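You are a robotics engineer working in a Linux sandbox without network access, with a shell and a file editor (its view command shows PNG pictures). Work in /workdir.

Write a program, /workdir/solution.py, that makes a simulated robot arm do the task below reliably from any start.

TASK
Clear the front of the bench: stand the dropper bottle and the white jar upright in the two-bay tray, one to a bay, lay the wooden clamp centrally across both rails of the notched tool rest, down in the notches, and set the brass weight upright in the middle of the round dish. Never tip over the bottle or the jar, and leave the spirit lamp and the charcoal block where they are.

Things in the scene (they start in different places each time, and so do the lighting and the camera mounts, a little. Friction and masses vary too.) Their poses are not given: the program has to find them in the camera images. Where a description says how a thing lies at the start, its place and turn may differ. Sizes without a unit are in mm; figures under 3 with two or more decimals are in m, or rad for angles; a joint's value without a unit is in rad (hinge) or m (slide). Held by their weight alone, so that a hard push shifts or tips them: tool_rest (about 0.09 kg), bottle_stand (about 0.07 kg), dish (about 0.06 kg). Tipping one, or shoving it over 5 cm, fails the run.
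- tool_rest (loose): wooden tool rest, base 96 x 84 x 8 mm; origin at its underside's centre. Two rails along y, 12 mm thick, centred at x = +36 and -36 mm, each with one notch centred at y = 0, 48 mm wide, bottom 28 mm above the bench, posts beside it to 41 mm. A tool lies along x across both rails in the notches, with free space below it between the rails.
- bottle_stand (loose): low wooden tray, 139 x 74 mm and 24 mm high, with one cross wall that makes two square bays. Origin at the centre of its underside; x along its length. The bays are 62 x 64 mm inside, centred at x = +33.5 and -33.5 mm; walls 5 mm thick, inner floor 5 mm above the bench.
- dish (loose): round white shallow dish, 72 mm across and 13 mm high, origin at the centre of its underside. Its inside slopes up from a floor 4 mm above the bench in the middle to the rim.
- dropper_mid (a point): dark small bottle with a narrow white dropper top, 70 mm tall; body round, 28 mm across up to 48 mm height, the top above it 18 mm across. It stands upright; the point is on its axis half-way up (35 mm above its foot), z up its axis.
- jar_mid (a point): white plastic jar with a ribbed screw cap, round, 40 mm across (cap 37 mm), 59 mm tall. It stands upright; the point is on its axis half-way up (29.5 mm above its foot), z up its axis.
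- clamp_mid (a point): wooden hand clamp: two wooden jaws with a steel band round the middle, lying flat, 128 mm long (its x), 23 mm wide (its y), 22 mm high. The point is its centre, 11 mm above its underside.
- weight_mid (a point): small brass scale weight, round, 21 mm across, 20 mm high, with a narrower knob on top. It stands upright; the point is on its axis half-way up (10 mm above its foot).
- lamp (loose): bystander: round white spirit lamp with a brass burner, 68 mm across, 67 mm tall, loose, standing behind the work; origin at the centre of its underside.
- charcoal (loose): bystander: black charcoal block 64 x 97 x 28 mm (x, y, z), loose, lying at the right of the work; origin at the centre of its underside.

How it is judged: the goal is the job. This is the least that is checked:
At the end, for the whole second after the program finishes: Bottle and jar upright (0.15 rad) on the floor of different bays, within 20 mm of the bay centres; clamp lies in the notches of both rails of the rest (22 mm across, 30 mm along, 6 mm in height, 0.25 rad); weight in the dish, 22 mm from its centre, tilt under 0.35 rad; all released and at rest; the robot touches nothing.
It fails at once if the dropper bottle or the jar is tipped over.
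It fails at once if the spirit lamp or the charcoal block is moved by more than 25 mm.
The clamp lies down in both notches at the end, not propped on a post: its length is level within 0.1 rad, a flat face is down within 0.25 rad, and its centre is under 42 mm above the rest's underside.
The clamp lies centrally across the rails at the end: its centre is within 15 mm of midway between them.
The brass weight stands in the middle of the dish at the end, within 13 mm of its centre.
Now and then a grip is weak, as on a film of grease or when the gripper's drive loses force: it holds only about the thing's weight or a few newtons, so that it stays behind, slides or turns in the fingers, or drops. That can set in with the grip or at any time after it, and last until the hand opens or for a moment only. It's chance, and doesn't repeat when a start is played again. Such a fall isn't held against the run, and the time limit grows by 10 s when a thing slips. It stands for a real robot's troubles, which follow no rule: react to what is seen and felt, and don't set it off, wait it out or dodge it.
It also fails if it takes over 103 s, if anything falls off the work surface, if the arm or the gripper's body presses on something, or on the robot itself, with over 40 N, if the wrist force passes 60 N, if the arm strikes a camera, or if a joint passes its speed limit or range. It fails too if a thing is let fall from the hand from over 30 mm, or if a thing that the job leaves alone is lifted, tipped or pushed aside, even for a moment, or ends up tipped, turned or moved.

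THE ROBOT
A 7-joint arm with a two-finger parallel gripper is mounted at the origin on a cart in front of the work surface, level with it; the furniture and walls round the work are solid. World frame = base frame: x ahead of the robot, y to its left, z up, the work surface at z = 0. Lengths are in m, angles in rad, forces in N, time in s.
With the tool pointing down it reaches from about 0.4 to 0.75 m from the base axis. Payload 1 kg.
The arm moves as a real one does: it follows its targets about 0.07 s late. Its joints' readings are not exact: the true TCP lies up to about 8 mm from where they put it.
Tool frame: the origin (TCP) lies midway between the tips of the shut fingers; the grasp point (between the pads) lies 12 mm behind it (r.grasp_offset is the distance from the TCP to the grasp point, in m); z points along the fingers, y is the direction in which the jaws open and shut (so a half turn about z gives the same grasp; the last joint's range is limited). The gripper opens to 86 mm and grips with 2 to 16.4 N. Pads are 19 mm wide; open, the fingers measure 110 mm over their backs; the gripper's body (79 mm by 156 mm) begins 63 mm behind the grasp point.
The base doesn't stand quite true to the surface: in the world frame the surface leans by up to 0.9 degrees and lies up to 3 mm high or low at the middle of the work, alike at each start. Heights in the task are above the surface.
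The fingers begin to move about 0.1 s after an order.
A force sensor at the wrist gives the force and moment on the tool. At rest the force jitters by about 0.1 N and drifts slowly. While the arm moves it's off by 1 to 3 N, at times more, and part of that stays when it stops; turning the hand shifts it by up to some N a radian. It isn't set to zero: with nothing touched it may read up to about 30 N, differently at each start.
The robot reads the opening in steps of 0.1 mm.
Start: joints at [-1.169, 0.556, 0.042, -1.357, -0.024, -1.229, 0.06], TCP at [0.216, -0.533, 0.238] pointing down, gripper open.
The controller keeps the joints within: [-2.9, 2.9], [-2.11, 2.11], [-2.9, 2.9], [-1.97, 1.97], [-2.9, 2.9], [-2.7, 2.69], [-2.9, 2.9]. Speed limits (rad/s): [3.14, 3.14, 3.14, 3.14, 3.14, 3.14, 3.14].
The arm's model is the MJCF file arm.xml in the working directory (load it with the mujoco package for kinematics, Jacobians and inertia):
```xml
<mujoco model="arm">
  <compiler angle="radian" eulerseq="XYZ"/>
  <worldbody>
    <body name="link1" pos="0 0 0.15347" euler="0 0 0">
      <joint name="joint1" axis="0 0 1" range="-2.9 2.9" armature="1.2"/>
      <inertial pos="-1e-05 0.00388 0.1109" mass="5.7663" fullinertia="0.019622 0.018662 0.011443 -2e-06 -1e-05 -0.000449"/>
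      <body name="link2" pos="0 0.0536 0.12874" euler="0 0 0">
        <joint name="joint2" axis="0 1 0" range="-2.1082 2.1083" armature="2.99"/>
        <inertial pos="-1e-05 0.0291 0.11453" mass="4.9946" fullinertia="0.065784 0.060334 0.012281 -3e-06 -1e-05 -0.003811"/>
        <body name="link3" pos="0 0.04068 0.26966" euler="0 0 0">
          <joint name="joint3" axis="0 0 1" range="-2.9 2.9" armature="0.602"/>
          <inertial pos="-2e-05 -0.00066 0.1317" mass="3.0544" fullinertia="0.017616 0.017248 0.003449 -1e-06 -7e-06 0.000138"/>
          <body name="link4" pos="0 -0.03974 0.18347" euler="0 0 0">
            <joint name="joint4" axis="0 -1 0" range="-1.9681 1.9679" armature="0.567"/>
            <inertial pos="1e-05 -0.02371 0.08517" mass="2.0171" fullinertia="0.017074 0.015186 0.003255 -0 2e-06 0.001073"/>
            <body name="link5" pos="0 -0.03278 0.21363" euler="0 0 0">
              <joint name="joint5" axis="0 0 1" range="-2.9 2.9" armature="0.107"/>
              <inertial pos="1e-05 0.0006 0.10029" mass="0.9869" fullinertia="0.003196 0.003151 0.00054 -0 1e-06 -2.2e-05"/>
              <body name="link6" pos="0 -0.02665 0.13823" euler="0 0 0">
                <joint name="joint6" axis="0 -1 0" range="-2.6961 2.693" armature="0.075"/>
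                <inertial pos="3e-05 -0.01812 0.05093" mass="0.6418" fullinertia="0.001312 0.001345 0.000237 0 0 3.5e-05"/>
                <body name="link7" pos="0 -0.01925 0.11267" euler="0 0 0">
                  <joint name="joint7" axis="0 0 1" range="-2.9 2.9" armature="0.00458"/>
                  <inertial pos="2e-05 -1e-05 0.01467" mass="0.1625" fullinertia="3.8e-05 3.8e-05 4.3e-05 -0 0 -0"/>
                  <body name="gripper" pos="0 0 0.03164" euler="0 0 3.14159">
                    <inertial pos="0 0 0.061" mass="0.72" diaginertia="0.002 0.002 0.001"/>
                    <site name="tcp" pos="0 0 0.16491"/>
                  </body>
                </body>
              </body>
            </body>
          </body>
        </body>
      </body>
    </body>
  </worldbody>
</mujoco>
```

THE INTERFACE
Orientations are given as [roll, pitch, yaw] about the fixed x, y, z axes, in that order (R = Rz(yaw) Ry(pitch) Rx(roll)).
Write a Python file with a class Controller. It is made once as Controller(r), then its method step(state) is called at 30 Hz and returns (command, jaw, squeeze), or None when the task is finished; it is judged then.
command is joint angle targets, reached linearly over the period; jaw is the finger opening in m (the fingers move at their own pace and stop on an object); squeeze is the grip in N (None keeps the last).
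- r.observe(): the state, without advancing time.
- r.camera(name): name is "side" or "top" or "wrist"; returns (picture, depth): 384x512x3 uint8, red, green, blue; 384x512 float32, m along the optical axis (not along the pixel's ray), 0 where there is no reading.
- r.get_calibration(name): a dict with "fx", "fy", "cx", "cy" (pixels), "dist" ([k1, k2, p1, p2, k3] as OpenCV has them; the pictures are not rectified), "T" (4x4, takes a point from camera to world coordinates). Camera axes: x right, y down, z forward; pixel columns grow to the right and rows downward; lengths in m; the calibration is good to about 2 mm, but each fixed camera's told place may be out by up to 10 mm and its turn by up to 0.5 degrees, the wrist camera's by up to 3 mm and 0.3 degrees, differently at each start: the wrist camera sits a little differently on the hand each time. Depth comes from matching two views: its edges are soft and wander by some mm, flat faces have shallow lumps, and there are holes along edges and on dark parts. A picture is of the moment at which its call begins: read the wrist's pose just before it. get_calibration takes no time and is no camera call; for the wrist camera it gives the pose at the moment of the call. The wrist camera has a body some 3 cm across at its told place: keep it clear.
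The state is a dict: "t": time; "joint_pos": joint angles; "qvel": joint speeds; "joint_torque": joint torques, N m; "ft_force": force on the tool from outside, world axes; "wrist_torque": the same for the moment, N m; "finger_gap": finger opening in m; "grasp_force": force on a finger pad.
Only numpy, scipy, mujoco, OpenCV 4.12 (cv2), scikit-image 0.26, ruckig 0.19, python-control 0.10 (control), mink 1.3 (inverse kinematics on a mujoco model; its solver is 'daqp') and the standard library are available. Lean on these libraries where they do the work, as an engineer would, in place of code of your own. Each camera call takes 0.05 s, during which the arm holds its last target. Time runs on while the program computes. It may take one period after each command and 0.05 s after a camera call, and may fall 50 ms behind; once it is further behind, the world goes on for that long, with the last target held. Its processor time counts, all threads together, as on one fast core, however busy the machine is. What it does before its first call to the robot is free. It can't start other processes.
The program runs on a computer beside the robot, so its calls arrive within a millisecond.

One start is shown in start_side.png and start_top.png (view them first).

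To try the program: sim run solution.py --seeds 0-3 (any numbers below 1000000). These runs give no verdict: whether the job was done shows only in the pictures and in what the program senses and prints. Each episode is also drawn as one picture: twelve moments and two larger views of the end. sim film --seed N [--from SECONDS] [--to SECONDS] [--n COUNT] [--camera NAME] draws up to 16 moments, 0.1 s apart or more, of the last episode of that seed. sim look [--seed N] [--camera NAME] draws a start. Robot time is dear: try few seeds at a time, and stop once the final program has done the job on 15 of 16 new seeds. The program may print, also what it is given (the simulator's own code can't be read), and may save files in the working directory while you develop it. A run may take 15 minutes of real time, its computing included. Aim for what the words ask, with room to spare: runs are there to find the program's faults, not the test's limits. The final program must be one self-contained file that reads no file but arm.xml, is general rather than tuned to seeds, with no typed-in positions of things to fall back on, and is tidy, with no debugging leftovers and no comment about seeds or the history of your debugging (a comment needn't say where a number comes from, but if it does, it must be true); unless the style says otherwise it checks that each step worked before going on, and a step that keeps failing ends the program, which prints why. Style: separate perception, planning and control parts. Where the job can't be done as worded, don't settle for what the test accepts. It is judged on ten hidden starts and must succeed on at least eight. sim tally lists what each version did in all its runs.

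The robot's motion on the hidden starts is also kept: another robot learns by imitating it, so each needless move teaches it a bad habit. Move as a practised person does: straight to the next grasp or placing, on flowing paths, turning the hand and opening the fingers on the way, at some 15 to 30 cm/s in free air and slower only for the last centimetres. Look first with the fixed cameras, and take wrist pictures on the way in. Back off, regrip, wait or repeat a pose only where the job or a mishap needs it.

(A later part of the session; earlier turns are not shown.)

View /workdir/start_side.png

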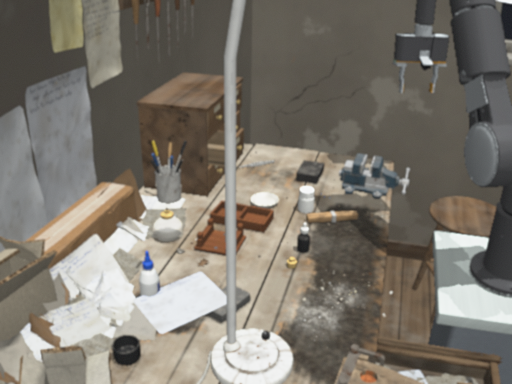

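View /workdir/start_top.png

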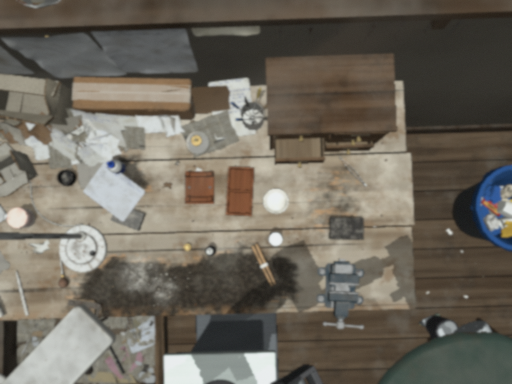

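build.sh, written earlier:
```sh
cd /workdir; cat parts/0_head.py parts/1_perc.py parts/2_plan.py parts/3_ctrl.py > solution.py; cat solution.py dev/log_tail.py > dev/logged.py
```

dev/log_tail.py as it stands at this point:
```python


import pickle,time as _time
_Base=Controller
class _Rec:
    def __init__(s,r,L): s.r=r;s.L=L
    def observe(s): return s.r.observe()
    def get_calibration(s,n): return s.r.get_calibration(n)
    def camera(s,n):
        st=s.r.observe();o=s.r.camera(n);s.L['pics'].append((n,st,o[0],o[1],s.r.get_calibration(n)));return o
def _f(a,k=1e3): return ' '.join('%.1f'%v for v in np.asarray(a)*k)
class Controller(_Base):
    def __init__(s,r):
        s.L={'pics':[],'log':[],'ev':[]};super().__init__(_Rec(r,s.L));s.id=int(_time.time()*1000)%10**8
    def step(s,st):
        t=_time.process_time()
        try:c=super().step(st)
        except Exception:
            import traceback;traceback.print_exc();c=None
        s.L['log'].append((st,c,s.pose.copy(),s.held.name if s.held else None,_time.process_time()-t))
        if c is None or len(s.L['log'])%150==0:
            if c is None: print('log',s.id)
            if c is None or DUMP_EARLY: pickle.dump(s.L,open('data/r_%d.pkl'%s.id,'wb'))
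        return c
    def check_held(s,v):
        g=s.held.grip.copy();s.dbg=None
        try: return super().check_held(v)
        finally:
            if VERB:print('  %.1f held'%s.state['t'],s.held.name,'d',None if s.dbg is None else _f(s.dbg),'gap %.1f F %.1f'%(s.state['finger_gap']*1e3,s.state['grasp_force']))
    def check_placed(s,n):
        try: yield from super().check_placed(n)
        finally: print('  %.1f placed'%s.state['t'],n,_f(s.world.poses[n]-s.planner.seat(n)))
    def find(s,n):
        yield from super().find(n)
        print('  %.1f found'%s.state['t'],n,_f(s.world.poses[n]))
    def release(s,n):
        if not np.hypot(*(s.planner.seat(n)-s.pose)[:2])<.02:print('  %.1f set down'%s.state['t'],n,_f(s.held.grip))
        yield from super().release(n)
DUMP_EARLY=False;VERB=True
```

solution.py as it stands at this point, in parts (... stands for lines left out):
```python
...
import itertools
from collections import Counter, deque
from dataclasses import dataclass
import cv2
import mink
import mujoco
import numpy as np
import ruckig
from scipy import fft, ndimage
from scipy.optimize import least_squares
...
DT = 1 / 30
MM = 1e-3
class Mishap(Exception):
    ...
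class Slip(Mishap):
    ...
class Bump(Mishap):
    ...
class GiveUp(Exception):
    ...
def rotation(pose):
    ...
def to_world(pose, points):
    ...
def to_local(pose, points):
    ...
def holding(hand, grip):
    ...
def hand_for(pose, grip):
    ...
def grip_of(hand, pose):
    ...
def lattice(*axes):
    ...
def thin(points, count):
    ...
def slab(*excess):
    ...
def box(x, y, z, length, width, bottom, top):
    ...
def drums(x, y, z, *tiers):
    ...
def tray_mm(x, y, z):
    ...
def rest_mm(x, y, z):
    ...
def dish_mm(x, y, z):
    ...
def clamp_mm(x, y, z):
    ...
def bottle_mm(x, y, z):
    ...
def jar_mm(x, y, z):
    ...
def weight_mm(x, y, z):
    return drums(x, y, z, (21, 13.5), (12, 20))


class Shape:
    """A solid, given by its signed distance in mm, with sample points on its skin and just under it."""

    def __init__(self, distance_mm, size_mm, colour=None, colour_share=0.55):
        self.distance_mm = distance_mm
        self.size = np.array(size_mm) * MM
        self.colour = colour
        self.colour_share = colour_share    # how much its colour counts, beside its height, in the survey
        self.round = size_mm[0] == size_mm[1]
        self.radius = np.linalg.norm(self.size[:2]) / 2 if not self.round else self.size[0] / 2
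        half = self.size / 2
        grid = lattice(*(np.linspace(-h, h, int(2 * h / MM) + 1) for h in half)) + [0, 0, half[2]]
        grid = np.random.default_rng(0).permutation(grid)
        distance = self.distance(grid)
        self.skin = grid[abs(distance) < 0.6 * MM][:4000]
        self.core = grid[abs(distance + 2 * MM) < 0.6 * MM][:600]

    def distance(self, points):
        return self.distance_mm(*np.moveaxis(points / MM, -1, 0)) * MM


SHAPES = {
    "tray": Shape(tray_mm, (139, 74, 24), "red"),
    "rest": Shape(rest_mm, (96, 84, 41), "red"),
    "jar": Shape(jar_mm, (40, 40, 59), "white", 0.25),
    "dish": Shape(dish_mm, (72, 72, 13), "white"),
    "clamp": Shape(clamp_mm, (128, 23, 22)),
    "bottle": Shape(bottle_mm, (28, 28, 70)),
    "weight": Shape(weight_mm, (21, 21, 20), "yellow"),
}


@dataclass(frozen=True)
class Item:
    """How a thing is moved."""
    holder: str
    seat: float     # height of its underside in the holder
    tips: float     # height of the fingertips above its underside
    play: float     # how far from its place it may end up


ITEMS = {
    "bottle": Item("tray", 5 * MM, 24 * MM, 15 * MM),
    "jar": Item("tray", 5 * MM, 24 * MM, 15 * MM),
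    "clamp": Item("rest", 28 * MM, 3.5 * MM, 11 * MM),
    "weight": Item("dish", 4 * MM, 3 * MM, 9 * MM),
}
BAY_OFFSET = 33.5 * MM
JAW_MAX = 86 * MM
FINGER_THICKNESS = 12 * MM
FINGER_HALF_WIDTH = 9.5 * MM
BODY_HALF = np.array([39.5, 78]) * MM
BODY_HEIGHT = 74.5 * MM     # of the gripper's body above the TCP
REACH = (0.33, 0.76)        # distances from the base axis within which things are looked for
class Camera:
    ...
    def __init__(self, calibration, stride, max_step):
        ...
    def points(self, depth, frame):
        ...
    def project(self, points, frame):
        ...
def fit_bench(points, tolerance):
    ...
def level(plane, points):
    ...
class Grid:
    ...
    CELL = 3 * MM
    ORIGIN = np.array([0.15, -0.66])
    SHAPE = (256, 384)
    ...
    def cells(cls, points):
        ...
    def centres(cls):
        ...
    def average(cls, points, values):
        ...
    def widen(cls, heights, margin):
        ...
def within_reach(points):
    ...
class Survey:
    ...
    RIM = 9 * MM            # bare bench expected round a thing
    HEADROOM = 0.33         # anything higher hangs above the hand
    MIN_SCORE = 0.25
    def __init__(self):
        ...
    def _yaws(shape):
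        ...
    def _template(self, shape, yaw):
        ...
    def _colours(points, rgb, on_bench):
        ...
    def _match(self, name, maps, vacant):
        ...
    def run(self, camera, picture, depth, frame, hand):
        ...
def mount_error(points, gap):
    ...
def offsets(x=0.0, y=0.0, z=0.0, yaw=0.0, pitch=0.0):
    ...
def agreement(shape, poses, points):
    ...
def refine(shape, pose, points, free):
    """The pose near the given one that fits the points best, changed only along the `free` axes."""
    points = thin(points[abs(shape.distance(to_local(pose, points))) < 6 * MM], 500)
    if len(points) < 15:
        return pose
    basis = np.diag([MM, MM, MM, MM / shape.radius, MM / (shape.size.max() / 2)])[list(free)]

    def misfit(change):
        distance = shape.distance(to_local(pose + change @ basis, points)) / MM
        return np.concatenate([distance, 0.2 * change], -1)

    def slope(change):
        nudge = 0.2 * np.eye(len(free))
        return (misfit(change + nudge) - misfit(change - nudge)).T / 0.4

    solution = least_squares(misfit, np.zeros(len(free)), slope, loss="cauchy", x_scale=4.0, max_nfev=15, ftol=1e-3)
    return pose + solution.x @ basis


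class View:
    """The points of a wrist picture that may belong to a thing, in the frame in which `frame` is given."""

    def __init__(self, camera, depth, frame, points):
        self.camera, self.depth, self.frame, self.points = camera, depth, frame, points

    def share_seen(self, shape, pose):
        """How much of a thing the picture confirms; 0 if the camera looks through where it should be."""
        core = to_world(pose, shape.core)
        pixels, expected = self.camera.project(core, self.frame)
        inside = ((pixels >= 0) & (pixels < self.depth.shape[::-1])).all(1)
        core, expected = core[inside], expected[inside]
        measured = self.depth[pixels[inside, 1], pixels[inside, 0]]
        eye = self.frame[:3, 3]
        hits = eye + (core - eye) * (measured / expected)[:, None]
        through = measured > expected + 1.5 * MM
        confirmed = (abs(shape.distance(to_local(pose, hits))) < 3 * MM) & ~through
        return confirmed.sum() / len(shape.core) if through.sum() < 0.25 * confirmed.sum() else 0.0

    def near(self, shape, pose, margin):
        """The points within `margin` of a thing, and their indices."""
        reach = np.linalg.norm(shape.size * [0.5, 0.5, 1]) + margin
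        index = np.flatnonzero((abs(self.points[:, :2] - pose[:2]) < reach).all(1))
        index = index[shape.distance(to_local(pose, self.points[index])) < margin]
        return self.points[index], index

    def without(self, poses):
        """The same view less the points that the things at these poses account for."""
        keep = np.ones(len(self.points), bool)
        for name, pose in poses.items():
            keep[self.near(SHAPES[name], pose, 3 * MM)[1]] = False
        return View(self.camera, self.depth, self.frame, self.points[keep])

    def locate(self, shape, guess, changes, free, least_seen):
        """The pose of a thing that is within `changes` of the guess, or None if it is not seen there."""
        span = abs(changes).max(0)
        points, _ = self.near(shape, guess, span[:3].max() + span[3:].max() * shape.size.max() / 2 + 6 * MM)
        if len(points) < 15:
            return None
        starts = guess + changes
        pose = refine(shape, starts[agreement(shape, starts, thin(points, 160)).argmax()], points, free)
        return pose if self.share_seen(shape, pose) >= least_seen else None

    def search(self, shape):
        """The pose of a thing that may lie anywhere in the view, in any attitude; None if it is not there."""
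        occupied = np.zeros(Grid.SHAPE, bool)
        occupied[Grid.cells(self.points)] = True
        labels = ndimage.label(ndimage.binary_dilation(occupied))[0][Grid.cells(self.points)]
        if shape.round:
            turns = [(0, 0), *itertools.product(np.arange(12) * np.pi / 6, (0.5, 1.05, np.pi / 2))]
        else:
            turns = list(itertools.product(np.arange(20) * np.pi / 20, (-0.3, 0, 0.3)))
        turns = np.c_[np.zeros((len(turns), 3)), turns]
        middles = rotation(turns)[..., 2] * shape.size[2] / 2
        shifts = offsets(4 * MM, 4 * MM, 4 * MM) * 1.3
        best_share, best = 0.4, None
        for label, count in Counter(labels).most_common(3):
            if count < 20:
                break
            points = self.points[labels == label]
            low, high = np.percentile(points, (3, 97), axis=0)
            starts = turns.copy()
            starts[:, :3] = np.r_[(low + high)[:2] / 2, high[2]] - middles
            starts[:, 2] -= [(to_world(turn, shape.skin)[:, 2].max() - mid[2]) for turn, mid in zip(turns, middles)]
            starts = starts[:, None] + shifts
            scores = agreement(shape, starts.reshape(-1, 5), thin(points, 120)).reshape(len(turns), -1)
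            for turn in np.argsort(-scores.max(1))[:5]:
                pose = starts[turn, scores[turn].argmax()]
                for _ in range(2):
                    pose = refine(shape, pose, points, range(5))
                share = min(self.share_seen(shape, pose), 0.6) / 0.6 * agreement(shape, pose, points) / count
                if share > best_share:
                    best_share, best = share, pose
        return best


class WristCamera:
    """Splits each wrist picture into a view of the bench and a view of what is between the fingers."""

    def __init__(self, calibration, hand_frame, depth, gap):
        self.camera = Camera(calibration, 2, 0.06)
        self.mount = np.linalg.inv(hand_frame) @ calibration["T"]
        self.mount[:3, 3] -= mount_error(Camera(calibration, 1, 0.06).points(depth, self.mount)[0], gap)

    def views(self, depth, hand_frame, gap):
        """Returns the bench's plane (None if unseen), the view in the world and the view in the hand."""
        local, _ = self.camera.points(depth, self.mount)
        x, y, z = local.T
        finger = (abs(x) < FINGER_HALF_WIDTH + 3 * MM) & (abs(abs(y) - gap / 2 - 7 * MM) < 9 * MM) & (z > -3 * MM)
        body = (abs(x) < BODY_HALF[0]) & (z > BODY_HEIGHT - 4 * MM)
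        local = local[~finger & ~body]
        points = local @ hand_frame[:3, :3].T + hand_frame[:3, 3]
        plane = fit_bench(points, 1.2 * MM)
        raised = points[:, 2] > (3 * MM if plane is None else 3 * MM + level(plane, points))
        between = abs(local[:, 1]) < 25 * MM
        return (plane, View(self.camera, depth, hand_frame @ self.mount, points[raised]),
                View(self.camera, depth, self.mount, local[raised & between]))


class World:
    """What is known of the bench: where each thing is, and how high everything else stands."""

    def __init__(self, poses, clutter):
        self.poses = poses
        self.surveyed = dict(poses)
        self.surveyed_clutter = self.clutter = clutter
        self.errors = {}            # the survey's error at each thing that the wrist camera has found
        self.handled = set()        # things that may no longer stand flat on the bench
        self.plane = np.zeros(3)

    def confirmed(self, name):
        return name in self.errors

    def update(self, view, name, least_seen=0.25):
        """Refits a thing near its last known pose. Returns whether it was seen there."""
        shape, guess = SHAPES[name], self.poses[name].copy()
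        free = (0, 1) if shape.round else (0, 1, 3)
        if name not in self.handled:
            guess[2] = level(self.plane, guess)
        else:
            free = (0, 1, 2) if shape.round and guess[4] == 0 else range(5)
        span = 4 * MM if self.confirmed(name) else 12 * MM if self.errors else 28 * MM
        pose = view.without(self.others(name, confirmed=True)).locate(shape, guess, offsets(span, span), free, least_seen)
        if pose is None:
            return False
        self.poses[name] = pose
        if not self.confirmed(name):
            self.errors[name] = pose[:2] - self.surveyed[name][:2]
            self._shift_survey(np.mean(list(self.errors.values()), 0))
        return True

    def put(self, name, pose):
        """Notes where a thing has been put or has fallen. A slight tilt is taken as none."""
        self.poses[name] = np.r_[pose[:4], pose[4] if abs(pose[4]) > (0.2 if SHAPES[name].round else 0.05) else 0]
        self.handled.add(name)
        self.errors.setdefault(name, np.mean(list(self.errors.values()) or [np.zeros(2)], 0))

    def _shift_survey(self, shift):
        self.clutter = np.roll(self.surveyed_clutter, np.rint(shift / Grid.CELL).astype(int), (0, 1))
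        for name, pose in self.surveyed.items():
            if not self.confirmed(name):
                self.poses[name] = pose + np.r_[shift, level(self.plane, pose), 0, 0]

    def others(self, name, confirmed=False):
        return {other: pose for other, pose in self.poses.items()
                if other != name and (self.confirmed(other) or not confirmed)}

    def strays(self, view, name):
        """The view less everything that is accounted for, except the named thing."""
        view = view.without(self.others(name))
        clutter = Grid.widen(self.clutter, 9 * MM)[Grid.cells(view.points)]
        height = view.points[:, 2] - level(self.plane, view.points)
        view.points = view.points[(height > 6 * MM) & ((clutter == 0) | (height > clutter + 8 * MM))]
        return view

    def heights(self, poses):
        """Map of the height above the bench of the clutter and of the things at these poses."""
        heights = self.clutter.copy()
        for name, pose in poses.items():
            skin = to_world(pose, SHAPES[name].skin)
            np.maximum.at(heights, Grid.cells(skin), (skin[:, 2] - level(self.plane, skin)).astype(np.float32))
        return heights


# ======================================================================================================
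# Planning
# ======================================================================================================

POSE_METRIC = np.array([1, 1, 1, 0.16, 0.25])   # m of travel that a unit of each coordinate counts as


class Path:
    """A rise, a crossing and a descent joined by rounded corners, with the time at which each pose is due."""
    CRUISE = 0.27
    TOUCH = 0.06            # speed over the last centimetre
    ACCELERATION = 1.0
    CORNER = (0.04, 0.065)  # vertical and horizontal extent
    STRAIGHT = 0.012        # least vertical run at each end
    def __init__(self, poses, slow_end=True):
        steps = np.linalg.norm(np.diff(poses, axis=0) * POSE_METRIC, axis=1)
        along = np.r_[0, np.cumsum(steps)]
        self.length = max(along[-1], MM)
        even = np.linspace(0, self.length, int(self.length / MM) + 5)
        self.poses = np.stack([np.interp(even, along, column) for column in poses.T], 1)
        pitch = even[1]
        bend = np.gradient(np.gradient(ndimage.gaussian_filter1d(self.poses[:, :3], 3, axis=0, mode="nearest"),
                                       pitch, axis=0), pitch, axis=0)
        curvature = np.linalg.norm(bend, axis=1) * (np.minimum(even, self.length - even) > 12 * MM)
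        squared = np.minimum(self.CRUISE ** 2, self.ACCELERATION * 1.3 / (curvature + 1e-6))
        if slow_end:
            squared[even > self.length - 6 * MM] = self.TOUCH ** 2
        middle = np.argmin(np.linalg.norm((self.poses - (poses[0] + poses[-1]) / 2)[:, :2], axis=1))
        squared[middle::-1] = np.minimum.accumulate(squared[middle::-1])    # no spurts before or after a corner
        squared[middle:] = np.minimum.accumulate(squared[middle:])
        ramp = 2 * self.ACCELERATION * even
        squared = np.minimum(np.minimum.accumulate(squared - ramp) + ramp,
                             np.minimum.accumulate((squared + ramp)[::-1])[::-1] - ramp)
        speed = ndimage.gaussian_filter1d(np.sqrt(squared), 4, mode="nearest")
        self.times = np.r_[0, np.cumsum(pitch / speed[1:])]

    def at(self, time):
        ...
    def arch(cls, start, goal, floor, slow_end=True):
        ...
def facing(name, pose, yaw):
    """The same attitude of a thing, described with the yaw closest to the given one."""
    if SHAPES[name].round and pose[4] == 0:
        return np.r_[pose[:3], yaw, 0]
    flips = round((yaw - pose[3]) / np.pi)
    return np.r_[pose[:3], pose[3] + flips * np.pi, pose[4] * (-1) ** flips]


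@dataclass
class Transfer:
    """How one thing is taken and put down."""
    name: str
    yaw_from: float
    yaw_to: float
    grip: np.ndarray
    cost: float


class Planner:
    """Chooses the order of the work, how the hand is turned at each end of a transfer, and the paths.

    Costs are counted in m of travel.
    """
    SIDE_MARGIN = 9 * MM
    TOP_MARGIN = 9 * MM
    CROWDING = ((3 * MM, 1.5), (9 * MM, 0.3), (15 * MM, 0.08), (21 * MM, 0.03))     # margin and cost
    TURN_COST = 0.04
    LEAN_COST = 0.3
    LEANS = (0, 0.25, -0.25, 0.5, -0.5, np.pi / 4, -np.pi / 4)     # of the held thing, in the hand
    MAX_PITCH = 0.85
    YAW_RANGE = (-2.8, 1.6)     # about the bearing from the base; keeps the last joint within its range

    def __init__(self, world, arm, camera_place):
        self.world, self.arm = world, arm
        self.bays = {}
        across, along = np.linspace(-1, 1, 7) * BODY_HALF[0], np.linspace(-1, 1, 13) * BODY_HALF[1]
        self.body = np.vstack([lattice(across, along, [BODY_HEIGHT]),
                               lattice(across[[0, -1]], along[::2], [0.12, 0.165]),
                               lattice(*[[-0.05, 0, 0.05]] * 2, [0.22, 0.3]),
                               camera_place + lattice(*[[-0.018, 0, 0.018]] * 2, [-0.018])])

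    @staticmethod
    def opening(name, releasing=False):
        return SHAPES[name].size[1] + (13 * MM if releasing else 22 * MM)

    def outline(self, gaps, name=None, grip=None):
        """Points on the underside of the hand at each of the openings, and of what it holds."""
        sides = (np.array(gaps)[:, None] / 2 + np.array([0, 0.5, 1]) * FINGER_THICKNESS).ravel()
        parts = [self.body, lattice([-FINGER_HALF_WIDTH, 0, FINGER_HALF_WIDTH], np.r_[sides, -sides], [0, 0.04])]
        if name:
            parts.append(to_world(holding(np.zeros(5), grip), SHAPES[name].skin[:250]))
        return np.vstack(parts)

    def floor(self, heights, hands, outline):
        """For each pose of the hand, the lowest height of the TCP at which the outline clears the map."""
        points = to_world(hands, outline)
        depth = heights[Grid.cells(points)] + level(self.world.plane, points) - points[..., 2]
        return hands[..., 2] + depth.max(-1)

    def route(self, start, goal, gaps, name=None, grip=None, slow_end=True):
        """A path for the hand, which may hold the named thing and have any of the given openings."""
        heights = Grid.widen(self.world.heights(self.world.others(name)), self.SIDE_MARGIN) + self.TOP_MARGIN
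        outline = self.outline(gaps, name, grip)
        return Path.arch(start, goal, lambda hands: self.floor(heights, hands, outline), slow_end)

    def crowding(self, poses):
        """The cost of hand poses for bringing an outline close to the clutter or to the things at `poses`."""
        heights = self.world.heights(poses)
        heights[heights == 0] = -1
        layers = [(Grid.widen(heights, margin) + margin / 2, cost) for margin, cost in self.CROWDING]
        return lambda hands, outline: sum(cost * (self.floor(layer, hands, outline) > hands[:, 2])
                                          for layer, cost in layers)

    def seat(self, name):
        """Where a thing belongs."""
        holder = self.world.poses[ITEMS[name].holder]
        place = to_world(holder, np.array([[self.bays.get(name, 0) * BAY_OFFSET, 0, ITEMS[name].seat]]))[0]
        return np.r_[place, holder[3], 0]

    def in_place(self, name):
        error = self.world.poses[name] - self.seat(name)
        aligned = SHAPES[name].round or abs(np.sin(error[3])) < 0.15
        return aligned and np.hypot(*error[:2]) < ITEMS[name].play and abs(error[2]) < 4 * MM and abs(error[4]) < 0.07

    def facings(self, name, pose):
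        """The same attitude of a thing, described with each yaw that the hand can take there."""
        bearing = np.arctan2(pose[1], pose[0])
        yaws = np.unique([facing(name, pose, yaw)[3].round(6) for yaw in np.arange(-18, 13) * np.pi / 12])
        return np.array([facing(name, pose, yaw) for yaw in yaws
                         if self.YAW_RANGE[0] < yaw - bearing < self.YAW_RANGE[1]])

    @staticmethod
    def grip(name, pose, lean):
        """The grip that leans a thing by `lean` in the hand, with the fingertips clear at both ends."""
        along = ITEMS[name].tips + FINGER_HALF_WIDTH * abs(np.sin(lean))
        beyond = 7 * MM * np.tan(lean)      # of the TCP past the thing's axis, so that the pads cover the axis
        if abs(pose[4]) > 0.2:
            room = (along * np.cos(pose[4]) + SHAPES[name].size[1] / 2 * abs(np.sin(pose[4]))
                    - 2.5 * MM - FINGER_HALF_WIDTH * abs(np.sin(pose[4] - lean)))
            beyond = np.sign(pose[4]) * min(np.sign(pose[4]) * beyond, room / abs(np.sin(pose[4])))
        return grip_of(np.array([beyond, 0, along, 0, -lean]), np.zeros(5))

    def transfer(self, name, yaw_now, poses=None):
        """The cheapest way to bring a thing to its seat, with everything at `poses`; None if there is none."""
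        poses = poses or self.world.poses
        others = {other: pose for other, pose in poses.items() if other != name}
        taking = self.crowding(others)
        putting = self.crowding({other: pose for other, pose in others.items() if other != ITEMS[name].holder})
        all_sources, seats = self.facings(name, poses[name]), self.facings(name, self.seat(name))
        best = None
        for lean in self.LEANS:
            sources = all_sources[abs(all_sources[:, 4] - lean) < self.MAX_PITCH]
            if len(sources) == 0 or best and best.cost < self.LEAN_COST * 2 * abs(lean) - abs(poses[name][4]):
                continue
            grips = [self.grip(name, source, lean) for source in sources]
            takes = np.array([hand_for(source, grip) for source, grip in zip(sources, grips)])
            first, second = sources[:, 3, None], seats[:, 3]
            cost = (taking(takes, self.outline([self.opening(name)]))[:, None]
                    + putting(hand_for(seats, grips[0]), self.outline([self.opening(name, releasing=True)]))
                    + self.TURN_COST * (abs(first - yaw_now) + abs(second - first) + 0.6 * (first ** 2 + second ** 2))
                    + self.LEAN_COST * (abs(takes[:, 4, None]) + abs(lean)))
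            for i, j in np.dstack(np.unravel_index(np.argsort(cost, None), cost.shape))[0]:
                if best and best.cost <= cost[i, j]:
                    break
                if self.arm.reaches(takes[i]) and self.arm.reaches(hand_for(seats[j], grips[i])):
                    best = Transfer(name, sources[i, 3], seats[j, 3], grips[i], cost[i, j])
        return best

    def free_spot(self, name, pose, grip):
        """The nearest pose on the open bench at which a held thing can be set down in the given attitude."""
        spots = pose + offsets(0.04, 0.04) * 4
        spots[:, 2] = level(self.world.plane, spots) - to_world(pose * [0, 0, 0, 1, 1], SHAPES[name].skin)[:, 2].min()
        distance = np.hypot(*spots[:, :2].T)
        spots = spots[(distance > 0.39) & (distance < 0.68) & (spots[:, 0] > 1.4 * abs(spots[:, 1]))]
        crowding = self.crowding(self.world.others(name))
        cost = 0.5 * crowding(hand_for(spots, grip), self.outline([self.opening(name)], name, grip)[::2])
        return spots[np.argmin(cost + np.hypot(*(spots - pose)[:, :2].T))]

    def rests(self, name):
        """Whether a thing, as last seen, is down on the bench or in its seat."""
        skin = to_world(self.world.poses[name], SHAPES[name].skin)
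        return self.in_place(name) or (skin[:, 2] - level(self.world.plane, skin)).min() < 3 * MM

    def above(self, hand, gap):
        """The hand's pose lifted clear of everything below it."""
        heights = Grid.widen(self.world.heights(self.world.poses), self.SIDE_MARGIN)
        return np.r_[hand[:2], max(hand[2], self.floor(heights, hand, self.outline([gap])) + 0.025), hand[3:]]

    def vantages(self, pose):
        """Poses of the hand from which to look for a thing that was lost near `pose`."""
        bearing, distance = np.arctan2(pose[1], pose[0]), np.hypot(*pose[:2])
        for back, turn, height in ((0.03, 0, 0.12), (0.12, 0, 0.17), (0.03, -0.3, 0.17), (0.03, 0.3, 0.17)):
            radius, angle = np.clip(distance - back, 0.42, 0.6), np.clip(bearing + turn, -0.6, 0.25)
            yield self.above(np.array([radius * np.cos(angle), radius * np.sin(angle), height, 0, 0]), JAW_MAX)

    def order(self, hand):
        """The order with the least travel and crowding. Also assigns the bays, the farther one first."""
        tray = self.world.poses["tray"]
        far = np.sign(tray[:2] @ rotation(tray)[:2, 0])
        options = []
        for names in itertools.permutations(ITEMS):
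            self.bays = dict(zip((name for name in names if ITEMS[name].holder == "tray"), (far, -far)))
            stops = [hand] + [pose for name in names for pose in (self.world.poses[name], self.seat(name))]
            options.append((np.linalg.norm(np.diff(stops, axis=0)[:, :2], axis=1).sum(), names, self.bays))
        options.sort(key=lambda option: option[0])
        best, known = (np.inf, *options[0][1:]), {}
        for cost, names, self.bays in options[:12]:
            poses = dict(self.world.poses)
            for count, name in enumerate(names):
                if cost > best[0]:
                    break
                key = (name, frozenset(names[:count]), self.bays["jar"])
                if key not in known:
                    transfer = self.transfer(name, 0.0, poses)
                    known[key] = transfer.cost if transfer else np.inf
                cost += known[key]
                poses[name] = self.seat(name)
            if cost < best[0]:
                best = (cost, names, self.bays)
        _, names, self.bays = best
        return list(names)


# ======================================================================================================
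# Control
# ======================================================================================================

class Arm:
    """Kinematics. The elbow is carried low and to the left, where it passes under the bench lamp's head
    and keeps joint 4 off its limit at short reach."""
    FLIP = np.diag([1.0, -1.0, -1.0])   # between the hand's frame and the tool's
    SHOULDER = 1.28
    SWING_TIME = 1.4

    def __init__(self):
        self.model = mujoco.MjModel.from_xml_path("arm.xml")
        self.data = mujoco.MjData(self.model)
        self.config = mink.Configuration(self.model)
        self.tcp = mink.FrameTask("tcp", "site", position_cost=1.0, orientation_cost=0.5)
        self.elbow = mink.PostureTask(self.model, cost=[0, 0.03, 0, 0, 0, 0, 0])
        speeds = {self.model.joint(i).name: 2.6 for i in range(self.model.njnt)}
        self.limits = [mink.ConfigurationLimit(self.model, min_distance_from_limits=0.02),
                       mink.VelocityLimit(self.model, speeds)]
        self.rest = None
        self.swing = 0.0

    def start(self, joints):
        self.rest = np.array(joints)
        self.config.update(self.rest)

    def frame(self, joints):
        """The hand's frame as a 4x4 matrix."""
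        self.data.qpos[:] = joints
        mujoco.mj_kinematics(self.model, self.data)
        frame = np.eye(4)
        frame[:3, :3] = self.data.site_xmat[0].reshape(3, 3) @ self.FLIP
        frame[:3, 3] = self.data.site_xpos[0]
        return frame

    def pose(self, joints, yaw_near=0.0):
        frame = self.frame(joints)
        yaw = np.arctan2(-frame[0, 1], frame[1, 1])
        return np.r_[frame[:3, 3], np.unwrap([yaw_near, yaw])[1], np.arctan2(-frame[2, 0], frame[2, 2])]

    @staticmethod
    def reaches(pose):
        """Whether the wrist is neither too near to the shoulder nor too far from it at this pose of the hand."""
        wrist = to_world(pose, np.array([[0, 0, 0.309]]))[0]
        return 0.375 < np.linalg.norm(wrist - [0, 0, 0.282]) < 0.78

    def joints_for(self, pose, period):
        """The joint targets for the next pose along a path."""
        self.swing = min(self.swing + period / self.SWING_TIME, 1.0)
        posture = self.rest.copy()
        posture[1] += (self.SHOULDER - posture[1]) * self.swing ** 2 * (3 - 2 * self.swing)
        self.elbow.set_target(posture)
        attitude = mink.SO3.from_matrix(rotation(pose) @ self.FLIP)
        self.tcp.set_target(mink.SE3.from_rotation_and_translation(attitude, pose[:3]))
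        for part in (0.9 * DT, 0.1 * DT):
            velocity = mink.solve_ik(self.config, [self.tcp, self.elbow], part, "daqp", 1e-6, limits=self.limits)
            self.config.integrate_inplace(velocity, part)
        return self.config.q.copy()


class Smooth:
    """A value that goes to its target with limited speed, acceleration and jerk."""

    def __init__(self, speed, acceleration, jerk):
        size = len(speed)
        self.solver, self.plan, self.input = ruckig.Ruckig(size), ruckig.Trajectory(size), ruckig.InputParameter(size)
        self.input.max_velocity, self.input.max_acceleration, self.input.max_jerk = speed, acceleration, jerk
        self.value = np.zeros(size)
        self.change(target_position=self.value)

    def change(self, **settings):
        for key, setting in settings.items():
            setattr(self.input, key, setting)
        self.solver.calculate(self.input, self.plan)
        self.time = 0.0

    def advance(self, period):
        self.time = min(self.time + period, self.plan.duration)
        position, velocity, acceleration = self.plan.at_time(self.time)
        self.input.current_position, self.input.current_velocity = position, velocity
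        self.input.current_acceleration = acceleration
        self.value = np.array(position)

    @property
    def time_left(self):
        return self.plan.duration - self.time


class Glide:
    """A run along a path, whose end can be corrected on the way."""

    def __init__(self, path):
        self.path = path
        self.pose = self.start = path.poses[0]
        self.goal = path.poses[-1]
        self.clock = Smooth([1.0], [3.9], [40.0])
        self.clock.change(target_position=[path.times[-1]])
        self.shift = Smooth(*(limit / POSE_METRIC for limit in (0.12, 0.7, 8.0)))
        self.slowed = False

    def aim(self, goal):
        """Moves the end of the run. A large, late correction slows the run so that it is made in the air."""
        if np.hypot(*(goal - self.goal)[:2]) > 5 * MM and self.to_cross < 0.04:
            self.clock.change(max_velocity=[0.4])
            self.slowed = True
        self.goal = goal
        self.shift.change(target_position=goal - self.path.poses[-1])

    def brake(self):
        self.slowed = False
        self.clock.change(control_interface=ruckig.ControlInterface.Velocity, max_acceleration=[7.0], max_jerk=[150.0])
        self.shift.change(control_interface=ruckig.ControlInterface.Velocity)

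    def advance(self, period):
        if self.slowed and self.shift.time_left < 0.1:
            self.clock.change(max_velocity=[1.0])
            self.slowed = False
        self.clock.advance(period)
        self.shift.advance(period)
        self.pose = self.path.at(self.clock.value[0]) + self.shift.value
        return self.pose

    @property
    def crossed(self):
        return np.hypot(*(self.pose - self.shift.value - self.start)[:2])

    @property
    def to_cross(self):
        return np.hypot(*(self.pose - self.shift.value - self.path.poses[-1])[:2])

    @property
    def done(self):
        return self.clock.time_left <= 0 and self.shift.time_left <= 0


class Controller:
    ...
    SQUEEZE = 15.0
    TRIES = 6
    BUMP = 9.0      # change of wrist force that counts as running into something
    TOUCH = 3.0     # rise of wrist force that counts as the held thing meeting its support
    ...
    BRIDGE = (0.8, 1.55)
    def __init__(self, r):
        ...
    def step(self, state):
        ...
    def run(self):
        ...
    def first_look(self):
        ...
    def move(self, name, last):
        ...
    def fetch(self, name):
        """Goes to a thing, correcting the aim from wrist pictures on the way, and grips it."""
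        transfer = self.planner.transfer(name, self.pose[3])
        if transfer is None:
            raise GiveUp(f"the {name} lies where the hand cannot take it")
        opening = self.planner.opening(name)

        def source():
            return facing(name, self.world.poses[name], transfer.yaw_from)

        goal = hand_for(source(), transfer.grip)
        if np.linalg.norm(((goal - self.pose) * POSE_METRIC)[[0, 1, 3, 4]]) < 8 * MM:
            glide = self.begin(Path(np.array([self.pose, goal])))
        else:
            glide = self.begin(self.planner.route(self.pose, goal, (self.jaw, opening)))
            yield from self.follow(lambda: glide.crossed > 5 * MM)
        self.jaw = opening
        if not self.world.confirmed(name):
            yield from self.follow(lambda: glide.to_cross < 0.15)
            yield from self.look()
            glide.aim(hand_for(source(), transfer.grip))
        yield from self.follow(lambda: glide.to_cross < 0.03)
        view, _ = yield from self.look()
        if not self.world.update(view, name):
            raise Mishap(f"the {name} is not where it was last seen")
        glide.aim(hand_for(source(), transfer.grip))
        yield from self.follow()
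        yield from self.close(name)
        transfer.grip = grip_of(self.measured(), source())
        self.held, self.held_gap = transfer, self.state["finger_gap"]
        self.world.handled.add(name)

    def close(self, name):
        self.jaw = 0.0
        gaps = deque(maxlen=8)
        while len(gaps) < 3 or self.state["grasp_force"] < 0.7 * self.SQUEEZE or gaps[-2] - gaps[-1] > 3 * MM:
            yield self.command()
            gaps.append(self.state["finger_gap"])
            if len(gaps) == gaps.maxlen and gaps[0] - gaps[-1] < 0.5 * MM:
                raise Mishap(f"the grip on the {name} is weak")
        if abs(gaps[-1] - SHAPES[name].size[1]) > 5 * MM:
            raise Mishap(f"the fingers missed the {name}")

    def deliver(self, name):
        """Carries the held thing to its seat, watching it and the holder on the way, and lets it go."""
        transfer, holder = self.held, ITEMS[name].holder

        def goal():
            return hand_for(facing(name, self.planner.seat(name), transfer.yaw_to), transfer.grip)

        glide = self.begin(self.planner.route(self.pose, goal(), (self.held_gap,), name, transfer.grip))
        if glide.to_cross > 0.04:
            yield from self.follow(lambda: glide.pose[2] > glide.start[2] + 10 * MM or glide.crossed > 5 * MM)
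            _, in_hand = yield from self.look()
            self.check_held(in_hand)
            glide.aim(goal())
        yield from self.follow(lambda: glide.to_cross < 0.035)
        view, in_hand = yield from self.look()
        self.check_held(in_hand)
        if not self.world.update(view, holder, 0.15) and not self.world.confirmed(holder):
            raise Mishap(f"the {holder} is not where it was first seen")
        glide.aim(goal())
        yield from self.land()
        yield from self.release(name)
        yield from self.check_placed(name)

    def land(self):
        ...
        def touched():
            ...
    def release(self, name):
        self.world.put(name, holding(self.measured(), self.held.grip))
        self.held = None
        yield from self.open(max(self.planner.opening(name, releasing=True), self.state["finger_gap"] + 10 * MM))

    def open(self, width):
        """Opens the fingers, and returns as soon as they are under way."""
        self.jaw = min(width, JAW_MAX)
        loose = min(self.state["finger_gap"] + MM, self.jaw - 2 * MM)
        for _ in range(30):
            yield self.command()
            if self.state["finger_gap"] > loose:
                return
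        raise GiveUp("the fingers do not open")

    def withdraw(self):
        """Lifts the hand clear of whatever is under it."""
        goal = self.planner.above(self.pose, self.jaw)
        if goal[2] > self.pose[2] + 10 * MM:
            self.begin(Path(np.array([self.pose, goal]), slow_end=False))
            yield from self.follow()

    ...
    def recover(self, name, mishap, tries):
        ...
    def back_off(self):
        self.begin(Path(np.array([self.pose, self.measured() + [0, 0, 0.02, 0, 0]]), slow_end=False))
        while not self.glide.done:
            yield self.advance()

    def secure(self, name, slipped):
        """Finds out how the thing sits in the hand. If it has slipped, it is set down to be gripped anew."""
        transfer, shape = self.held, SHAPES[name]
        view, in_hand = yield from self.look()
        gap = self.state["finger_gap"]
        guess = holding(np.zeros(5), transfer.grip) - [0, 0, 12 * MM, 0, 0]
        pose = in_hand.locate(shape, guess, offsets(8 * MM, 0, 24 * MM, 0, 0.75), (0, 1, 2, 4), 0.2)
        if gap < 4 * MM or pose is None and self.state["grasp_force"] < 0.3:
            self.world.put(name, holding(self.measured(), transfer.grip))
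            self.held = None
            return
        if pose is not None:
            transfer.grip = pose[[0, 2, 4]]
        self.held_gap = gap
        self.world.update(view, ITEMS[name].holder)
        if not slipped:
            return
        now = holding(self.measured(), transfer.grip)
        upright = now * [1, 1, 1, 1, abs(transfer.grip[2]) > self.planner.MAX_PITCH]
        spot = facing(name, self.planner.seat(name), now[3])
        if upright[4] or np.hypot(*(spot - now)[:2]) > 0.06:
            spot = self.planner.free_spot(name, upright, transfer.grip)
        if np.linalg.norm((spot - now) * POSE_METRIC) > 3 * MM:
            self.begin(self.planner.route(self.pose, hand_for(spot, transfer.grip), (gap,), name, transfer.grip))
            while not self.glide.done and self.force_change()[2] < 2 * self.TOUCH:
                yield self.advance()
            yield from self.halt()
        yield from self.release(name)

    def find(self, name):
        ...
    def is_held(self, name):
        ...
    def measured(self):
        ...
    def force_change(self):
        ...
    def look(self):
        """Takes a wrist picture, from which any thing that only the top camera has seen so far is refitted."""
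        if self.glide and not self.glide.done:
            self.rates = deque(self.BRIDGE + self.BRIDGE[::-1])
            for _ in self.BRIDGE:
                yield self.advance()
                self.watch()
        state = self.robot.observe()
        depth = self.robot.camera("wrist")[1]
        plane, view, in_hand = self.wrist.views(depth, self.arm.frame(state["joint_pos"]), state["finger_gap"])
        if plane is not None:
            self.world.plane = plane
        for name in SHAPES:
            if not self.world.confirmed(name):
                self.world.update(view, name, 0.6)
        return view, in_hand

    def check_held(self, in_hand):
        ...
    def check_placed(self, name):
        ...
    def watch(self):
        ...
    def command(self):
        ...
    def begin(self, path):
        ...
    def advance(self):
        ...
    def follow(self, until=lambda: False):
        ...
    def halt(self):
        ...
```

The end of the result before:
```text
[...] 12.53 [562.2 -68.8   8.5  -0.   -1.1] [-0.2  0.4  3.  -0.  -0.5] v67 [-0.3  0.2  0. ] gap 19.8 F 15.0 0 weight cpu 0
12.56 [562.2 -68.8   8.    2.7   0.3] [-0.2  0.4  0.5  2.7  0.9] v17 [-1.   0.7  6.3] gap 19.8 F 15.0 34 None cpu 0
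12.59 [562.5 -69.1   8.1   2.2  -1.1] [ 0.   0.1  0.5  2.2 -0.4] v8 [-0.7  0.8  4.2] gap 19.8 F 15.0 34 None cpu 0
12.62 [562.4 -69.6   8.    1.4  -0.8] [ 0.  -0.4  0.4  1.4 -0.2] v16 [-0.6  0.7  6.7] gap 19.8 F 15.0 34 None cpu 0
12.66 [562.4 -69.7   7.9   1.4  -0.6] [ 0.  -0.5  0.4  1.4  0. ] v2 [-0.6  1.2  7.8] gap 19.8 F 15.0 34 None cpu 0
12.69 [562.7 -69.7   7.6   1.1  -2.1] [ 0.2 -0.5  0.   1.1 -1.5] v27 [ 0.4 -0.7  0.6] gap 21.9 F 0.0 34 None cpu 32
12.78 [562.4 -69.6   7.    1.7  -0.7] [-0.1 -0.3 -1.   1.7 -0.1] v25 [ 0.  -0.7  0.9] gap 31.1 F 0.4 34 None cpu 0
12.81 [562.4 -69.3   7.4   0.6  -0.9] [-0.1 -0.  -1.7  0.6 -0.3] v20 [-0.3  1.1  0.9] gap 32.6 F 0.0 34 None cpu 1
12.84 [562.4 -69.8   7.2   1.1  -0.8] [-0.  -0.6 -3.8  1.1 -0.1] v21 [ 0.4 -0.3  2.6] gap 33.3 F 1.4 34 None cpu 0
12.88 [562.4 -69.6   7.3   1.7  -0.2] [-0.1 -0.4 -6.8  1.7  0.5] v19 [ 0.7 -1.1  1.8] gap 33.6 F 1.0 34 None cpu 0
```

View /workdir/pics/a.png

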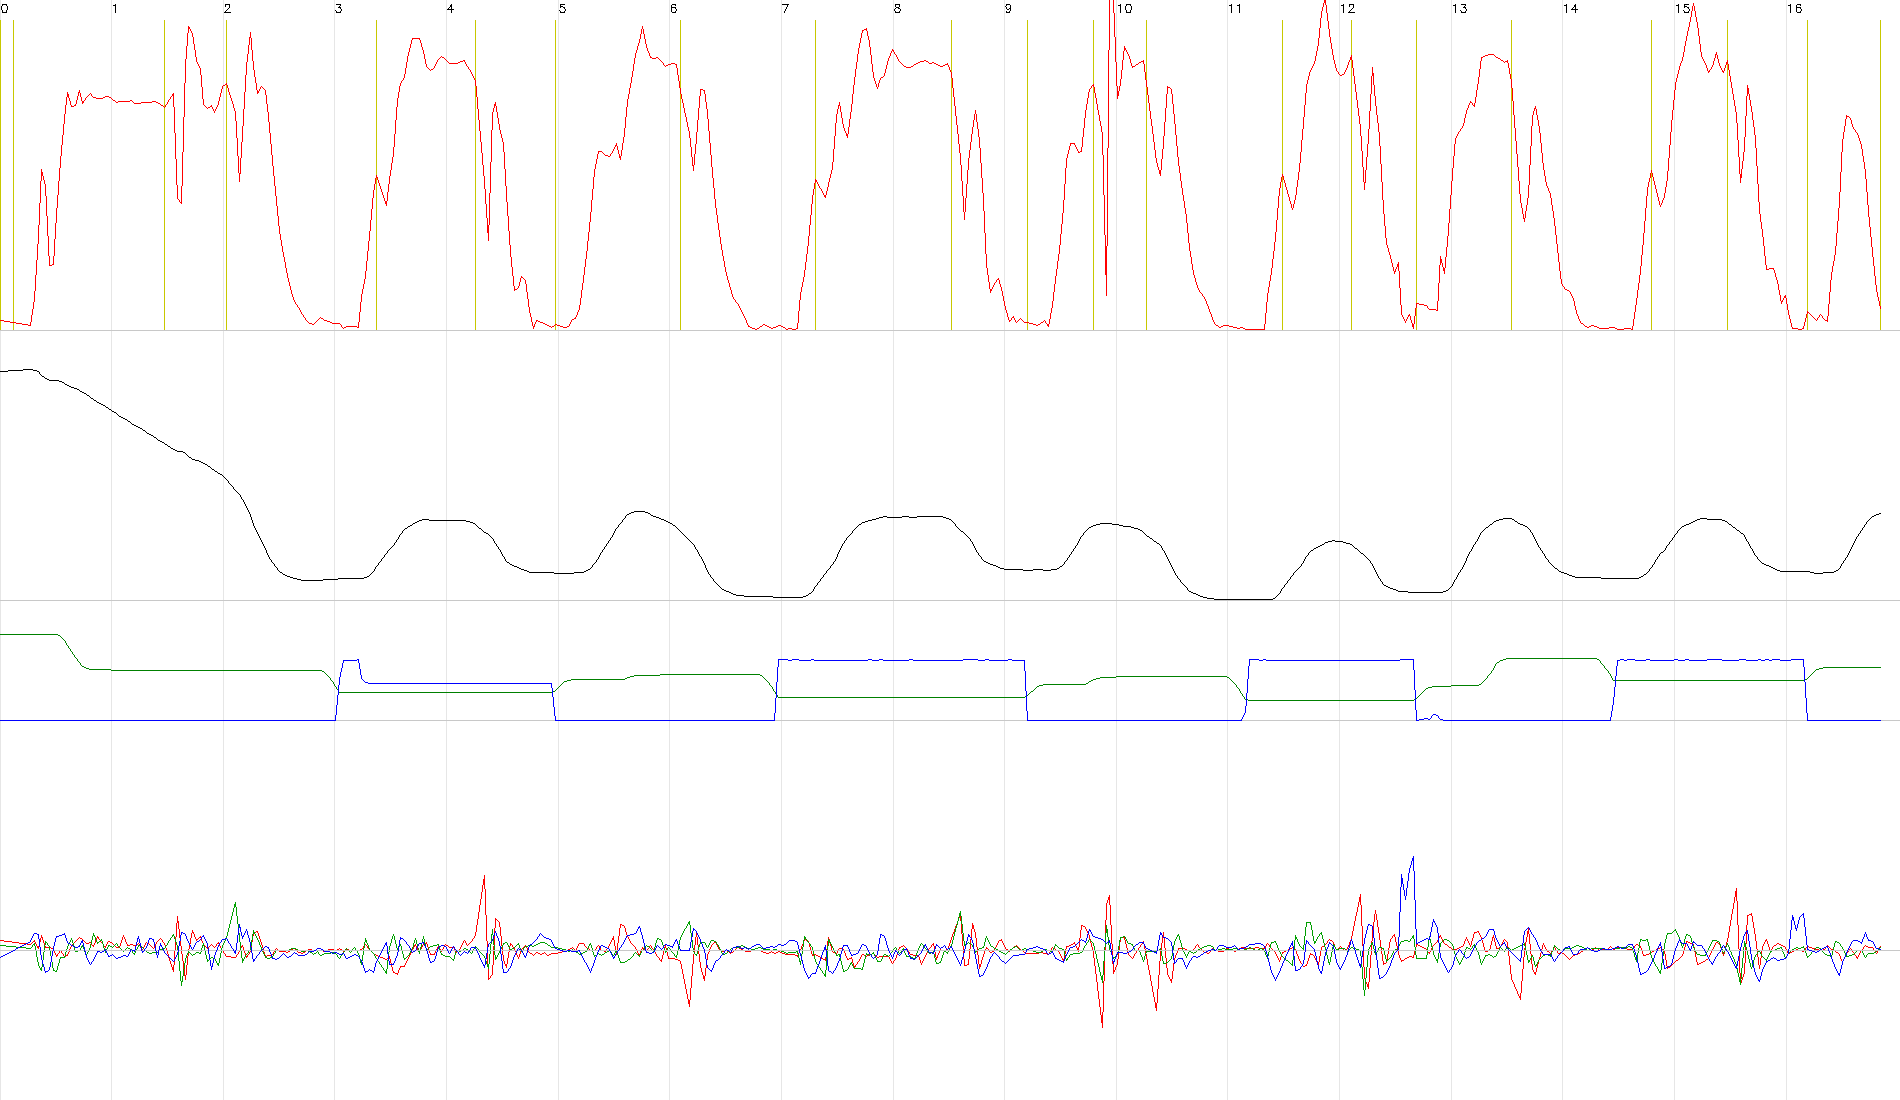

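```bash
cd /workdir; cat > dev/ed.py <<'E'
def sub(f,a,b):
    s=open(f).read();assert s.count(a)>=1,(f,a);open(f,'w').write(s.replace(a,b))
def between(f,a,b,new):
    s=open(f).read();i=s.index(a);j=s.index(b,i);open(f,'w').write(s[:i]+new+s[j:])
H,P,L,C=['/workdir/parts/%s.py'%n for n in('0_head','1_perc','2_plan','3_ctrl')]
E
python - <<'E'
exec(open('dev/ed.py').read())
sub(H,'4 * MM, 3 * MM, 9 * MM','6.5 * MM, 3.5 * MM, 9 * MM')
sub(L,'CRUISE = 0.27','CRUISE = 0.25')
sub(L,'self.ACCELERATION * 1.3 /','self.ACCELERATION /')
sub(L,'(13 * MM if releasing','(9 * MM if releasing')
sub(C,'''self.state["finger_gap"] + 10 * MM))''','''self.state["finger_gap"] + 9 * MM))''')
sub(C,'''        if not self.world.confirmed(name):
            yield from self.follow(lambda: glide.to_cross < 0.15)''','''        if not self.world.errors:
            yield from self.follow(lambda: glide.to_cross < 0.15)''')
sub(C,'self.world.update(view, name, 0.6)','self.world.update(view, name, 0.5)')
sub(C,'''        yield from self.follow()
        yield from self.close(name)''','''        yield from self.follow(lambda: glide.time_left < 0.13)
        yield from self.close(name)''')
sub(C,'''            yield self.command()
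            gaps.append''','''            yield self.advance()
            gaps.append''')
sub(C,'''    def done(self):
        return self.clock.time_left <= 0 and self.shift.time_left <= 0''','''    def time_left(self):
        return max(self.clock.time_left, self.shift.time_left)

    @property
    def done(self):
        return self.time_left <= 0''')
sub(C,'glide.to_cross < 0.035','glide.to_cross < 0.028')
sub(C,'glide.to_cross < 0.03)','glide.to_cross < 0.028)')
sub(C,'self.swing ** 2 * (3 - 2 * self.swing)','self.swing ** 3 * (10 - 15 * self.swing + 6 * self.swing ** 2)')
sub(C,'SWING_TIME = 1.4','SWING_TIME = 1.7')
sub('dev/log_tail.py',"            if c is None: print('log',s.id)","            if c is None: print('log',s.id,'survey spread %.1f'%(1e3*np.linalg.norm(np.array(list(s.world.errors.values()))-np.mean(list(s.world.errors.values()),0),axis=1).max()),'minF %.1f'%min([l[0]['grasp_force'] for l in s.L['log'] if l[3]]+[99]))")
sub('dev/log_tail.py',"if VERB:print","if s.dbg is None or abs(s.dbg[[0,2]]).max()>.0025 or abs(s.dbg[4])>.06:print")
sub('dev/log_tail.py',"finally: print('  %.1f placed'%s.state['t'],n,_f(s.world.poses[n]-s.planner.seat(n)))","finally:\n            e=s.world.poses[n]-s.planner.seat(n)\n            if VERB or abs(e[:2]).max()>.003 or abs(e[2])>.002:print('  %.1f placed'%s.state['t'],n,_f(e))")
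sub('dev/log_tail.py',"VERB=True","VERB=False")
E
sh dev/build.sh; OMP_NUM_THREADS=1 python dev/dry.py | sed 's/\[.*\]//' | head -20 | sort -k7 | sed -n '1p;10p;20p'; OMP_NUM_THREADS=1 python dev/dry.py | awk '{print $NF}' | sort | head -2; sim run dev/logged.py --seeds 4-11 | grep -v drawn
```

```text
plan 0.22/0.014 T14.7  v 1.67 e 0.0 q4 -1.65 top 0.05
plan 0.06/0.011 T16.3  v 1.63 e 0.0 q4 -1.75 top 0.05
plan 0.05/0.012 T15.6  v 1.72 e 0.0 q4 -1.79 top 0.05
0.05
0.05
seed 4: ran (20.2 s, 0.23 s of it while the program computed)
  peaks (forces smoothed over 0.04 s; joint_speed as a share of its limit): {'wrist_N': 3.41, 'joint_speed': 0.53}
  printed:
    Done: all four things were seen in their places.
    log 14789082 survey spread 6.2 minF 9.1
seed 5: ran (19.12 s, 0.16 s of it while the program computed)
  peaks (forces smoothed over 0.04 s; joint_speed as a share of its limit): {'wrist_N': 5.3, 'joint_speed': 0.54}
  printed:
    Done: all four things were seen in their places.
    log 14789201 survey spread 3.1 minF 15.0
seed 6: ran (21.42 s, 0.23 s of it while the program computed)
  peaks (forces smoothed over 0.04 s; joint_speed as a share of its limit): {'wrist_N': 5.75, 'joint_speed': 0.55}
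  printed:
    Done: all four things were seen in their places.
    log 14789269 survey spread 7.3 minF 15.0
seed 7: ran (19.29 s, 0.16 s of it while the program computed)
  peaks (forces smoothed over 0.04 s; joint_speed as a share of its limit): {'wrist_N': 3.86, 'joint_speed': 0.55}
  printed:
    Done: all four things were seen in their places.
    log 14789363 survey spread 3.7 minF 15.0
seed 8: ran (18.22 s, 0.19 s of it while the program computed)
  peaks (forces smoothed over 0.04 s; joint_speed as a share of its limit): {'wrist_N': 4.4, 'joint_speed': 0.55}
  printed:
    Done: all four things were seen in their places.
    log 14824352 survey spread 3.7 minF 15.0
seed 9: ran (19.37 s, 0.2 s of it while the program computed)
  peaks (forces smoothed over 0.04 s; joint_speed as a share of its limit): {'wrist_N': 6.67, 'joint_speed': 0.52}
  printed:
      13.3 placed jar -4.7 -0.6 1.8 -674.0 0.0
    Done: all four things were seen in their places.
    log 14824813 survey spread 3.2 minF 6.7
seed 10: ran (19.14 s, 0.24 s of it while the program computed)
  peaks (forces smoothed over 0.04 s; joint_speed as a share of its limit): {'wrist_N': 3.67, 'joint_speed': 0.57}
  printed:
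    Done: all four things were seen in their places.
    log 14829460 survey spread 3.1 minF 15.0
seed 11: ran (19.69 s, 0.16 s of it while the program computed)
  peaks (forces smoothed over 0.04 s; joint_speed as a share of its limit): {'wrist_N': 4.81, 'joint_speed': 0.55}
  printed:
    Done: all four things were seen in their places.
    log 14833911 survey spread 4.0 minF 15.0
8 run
```

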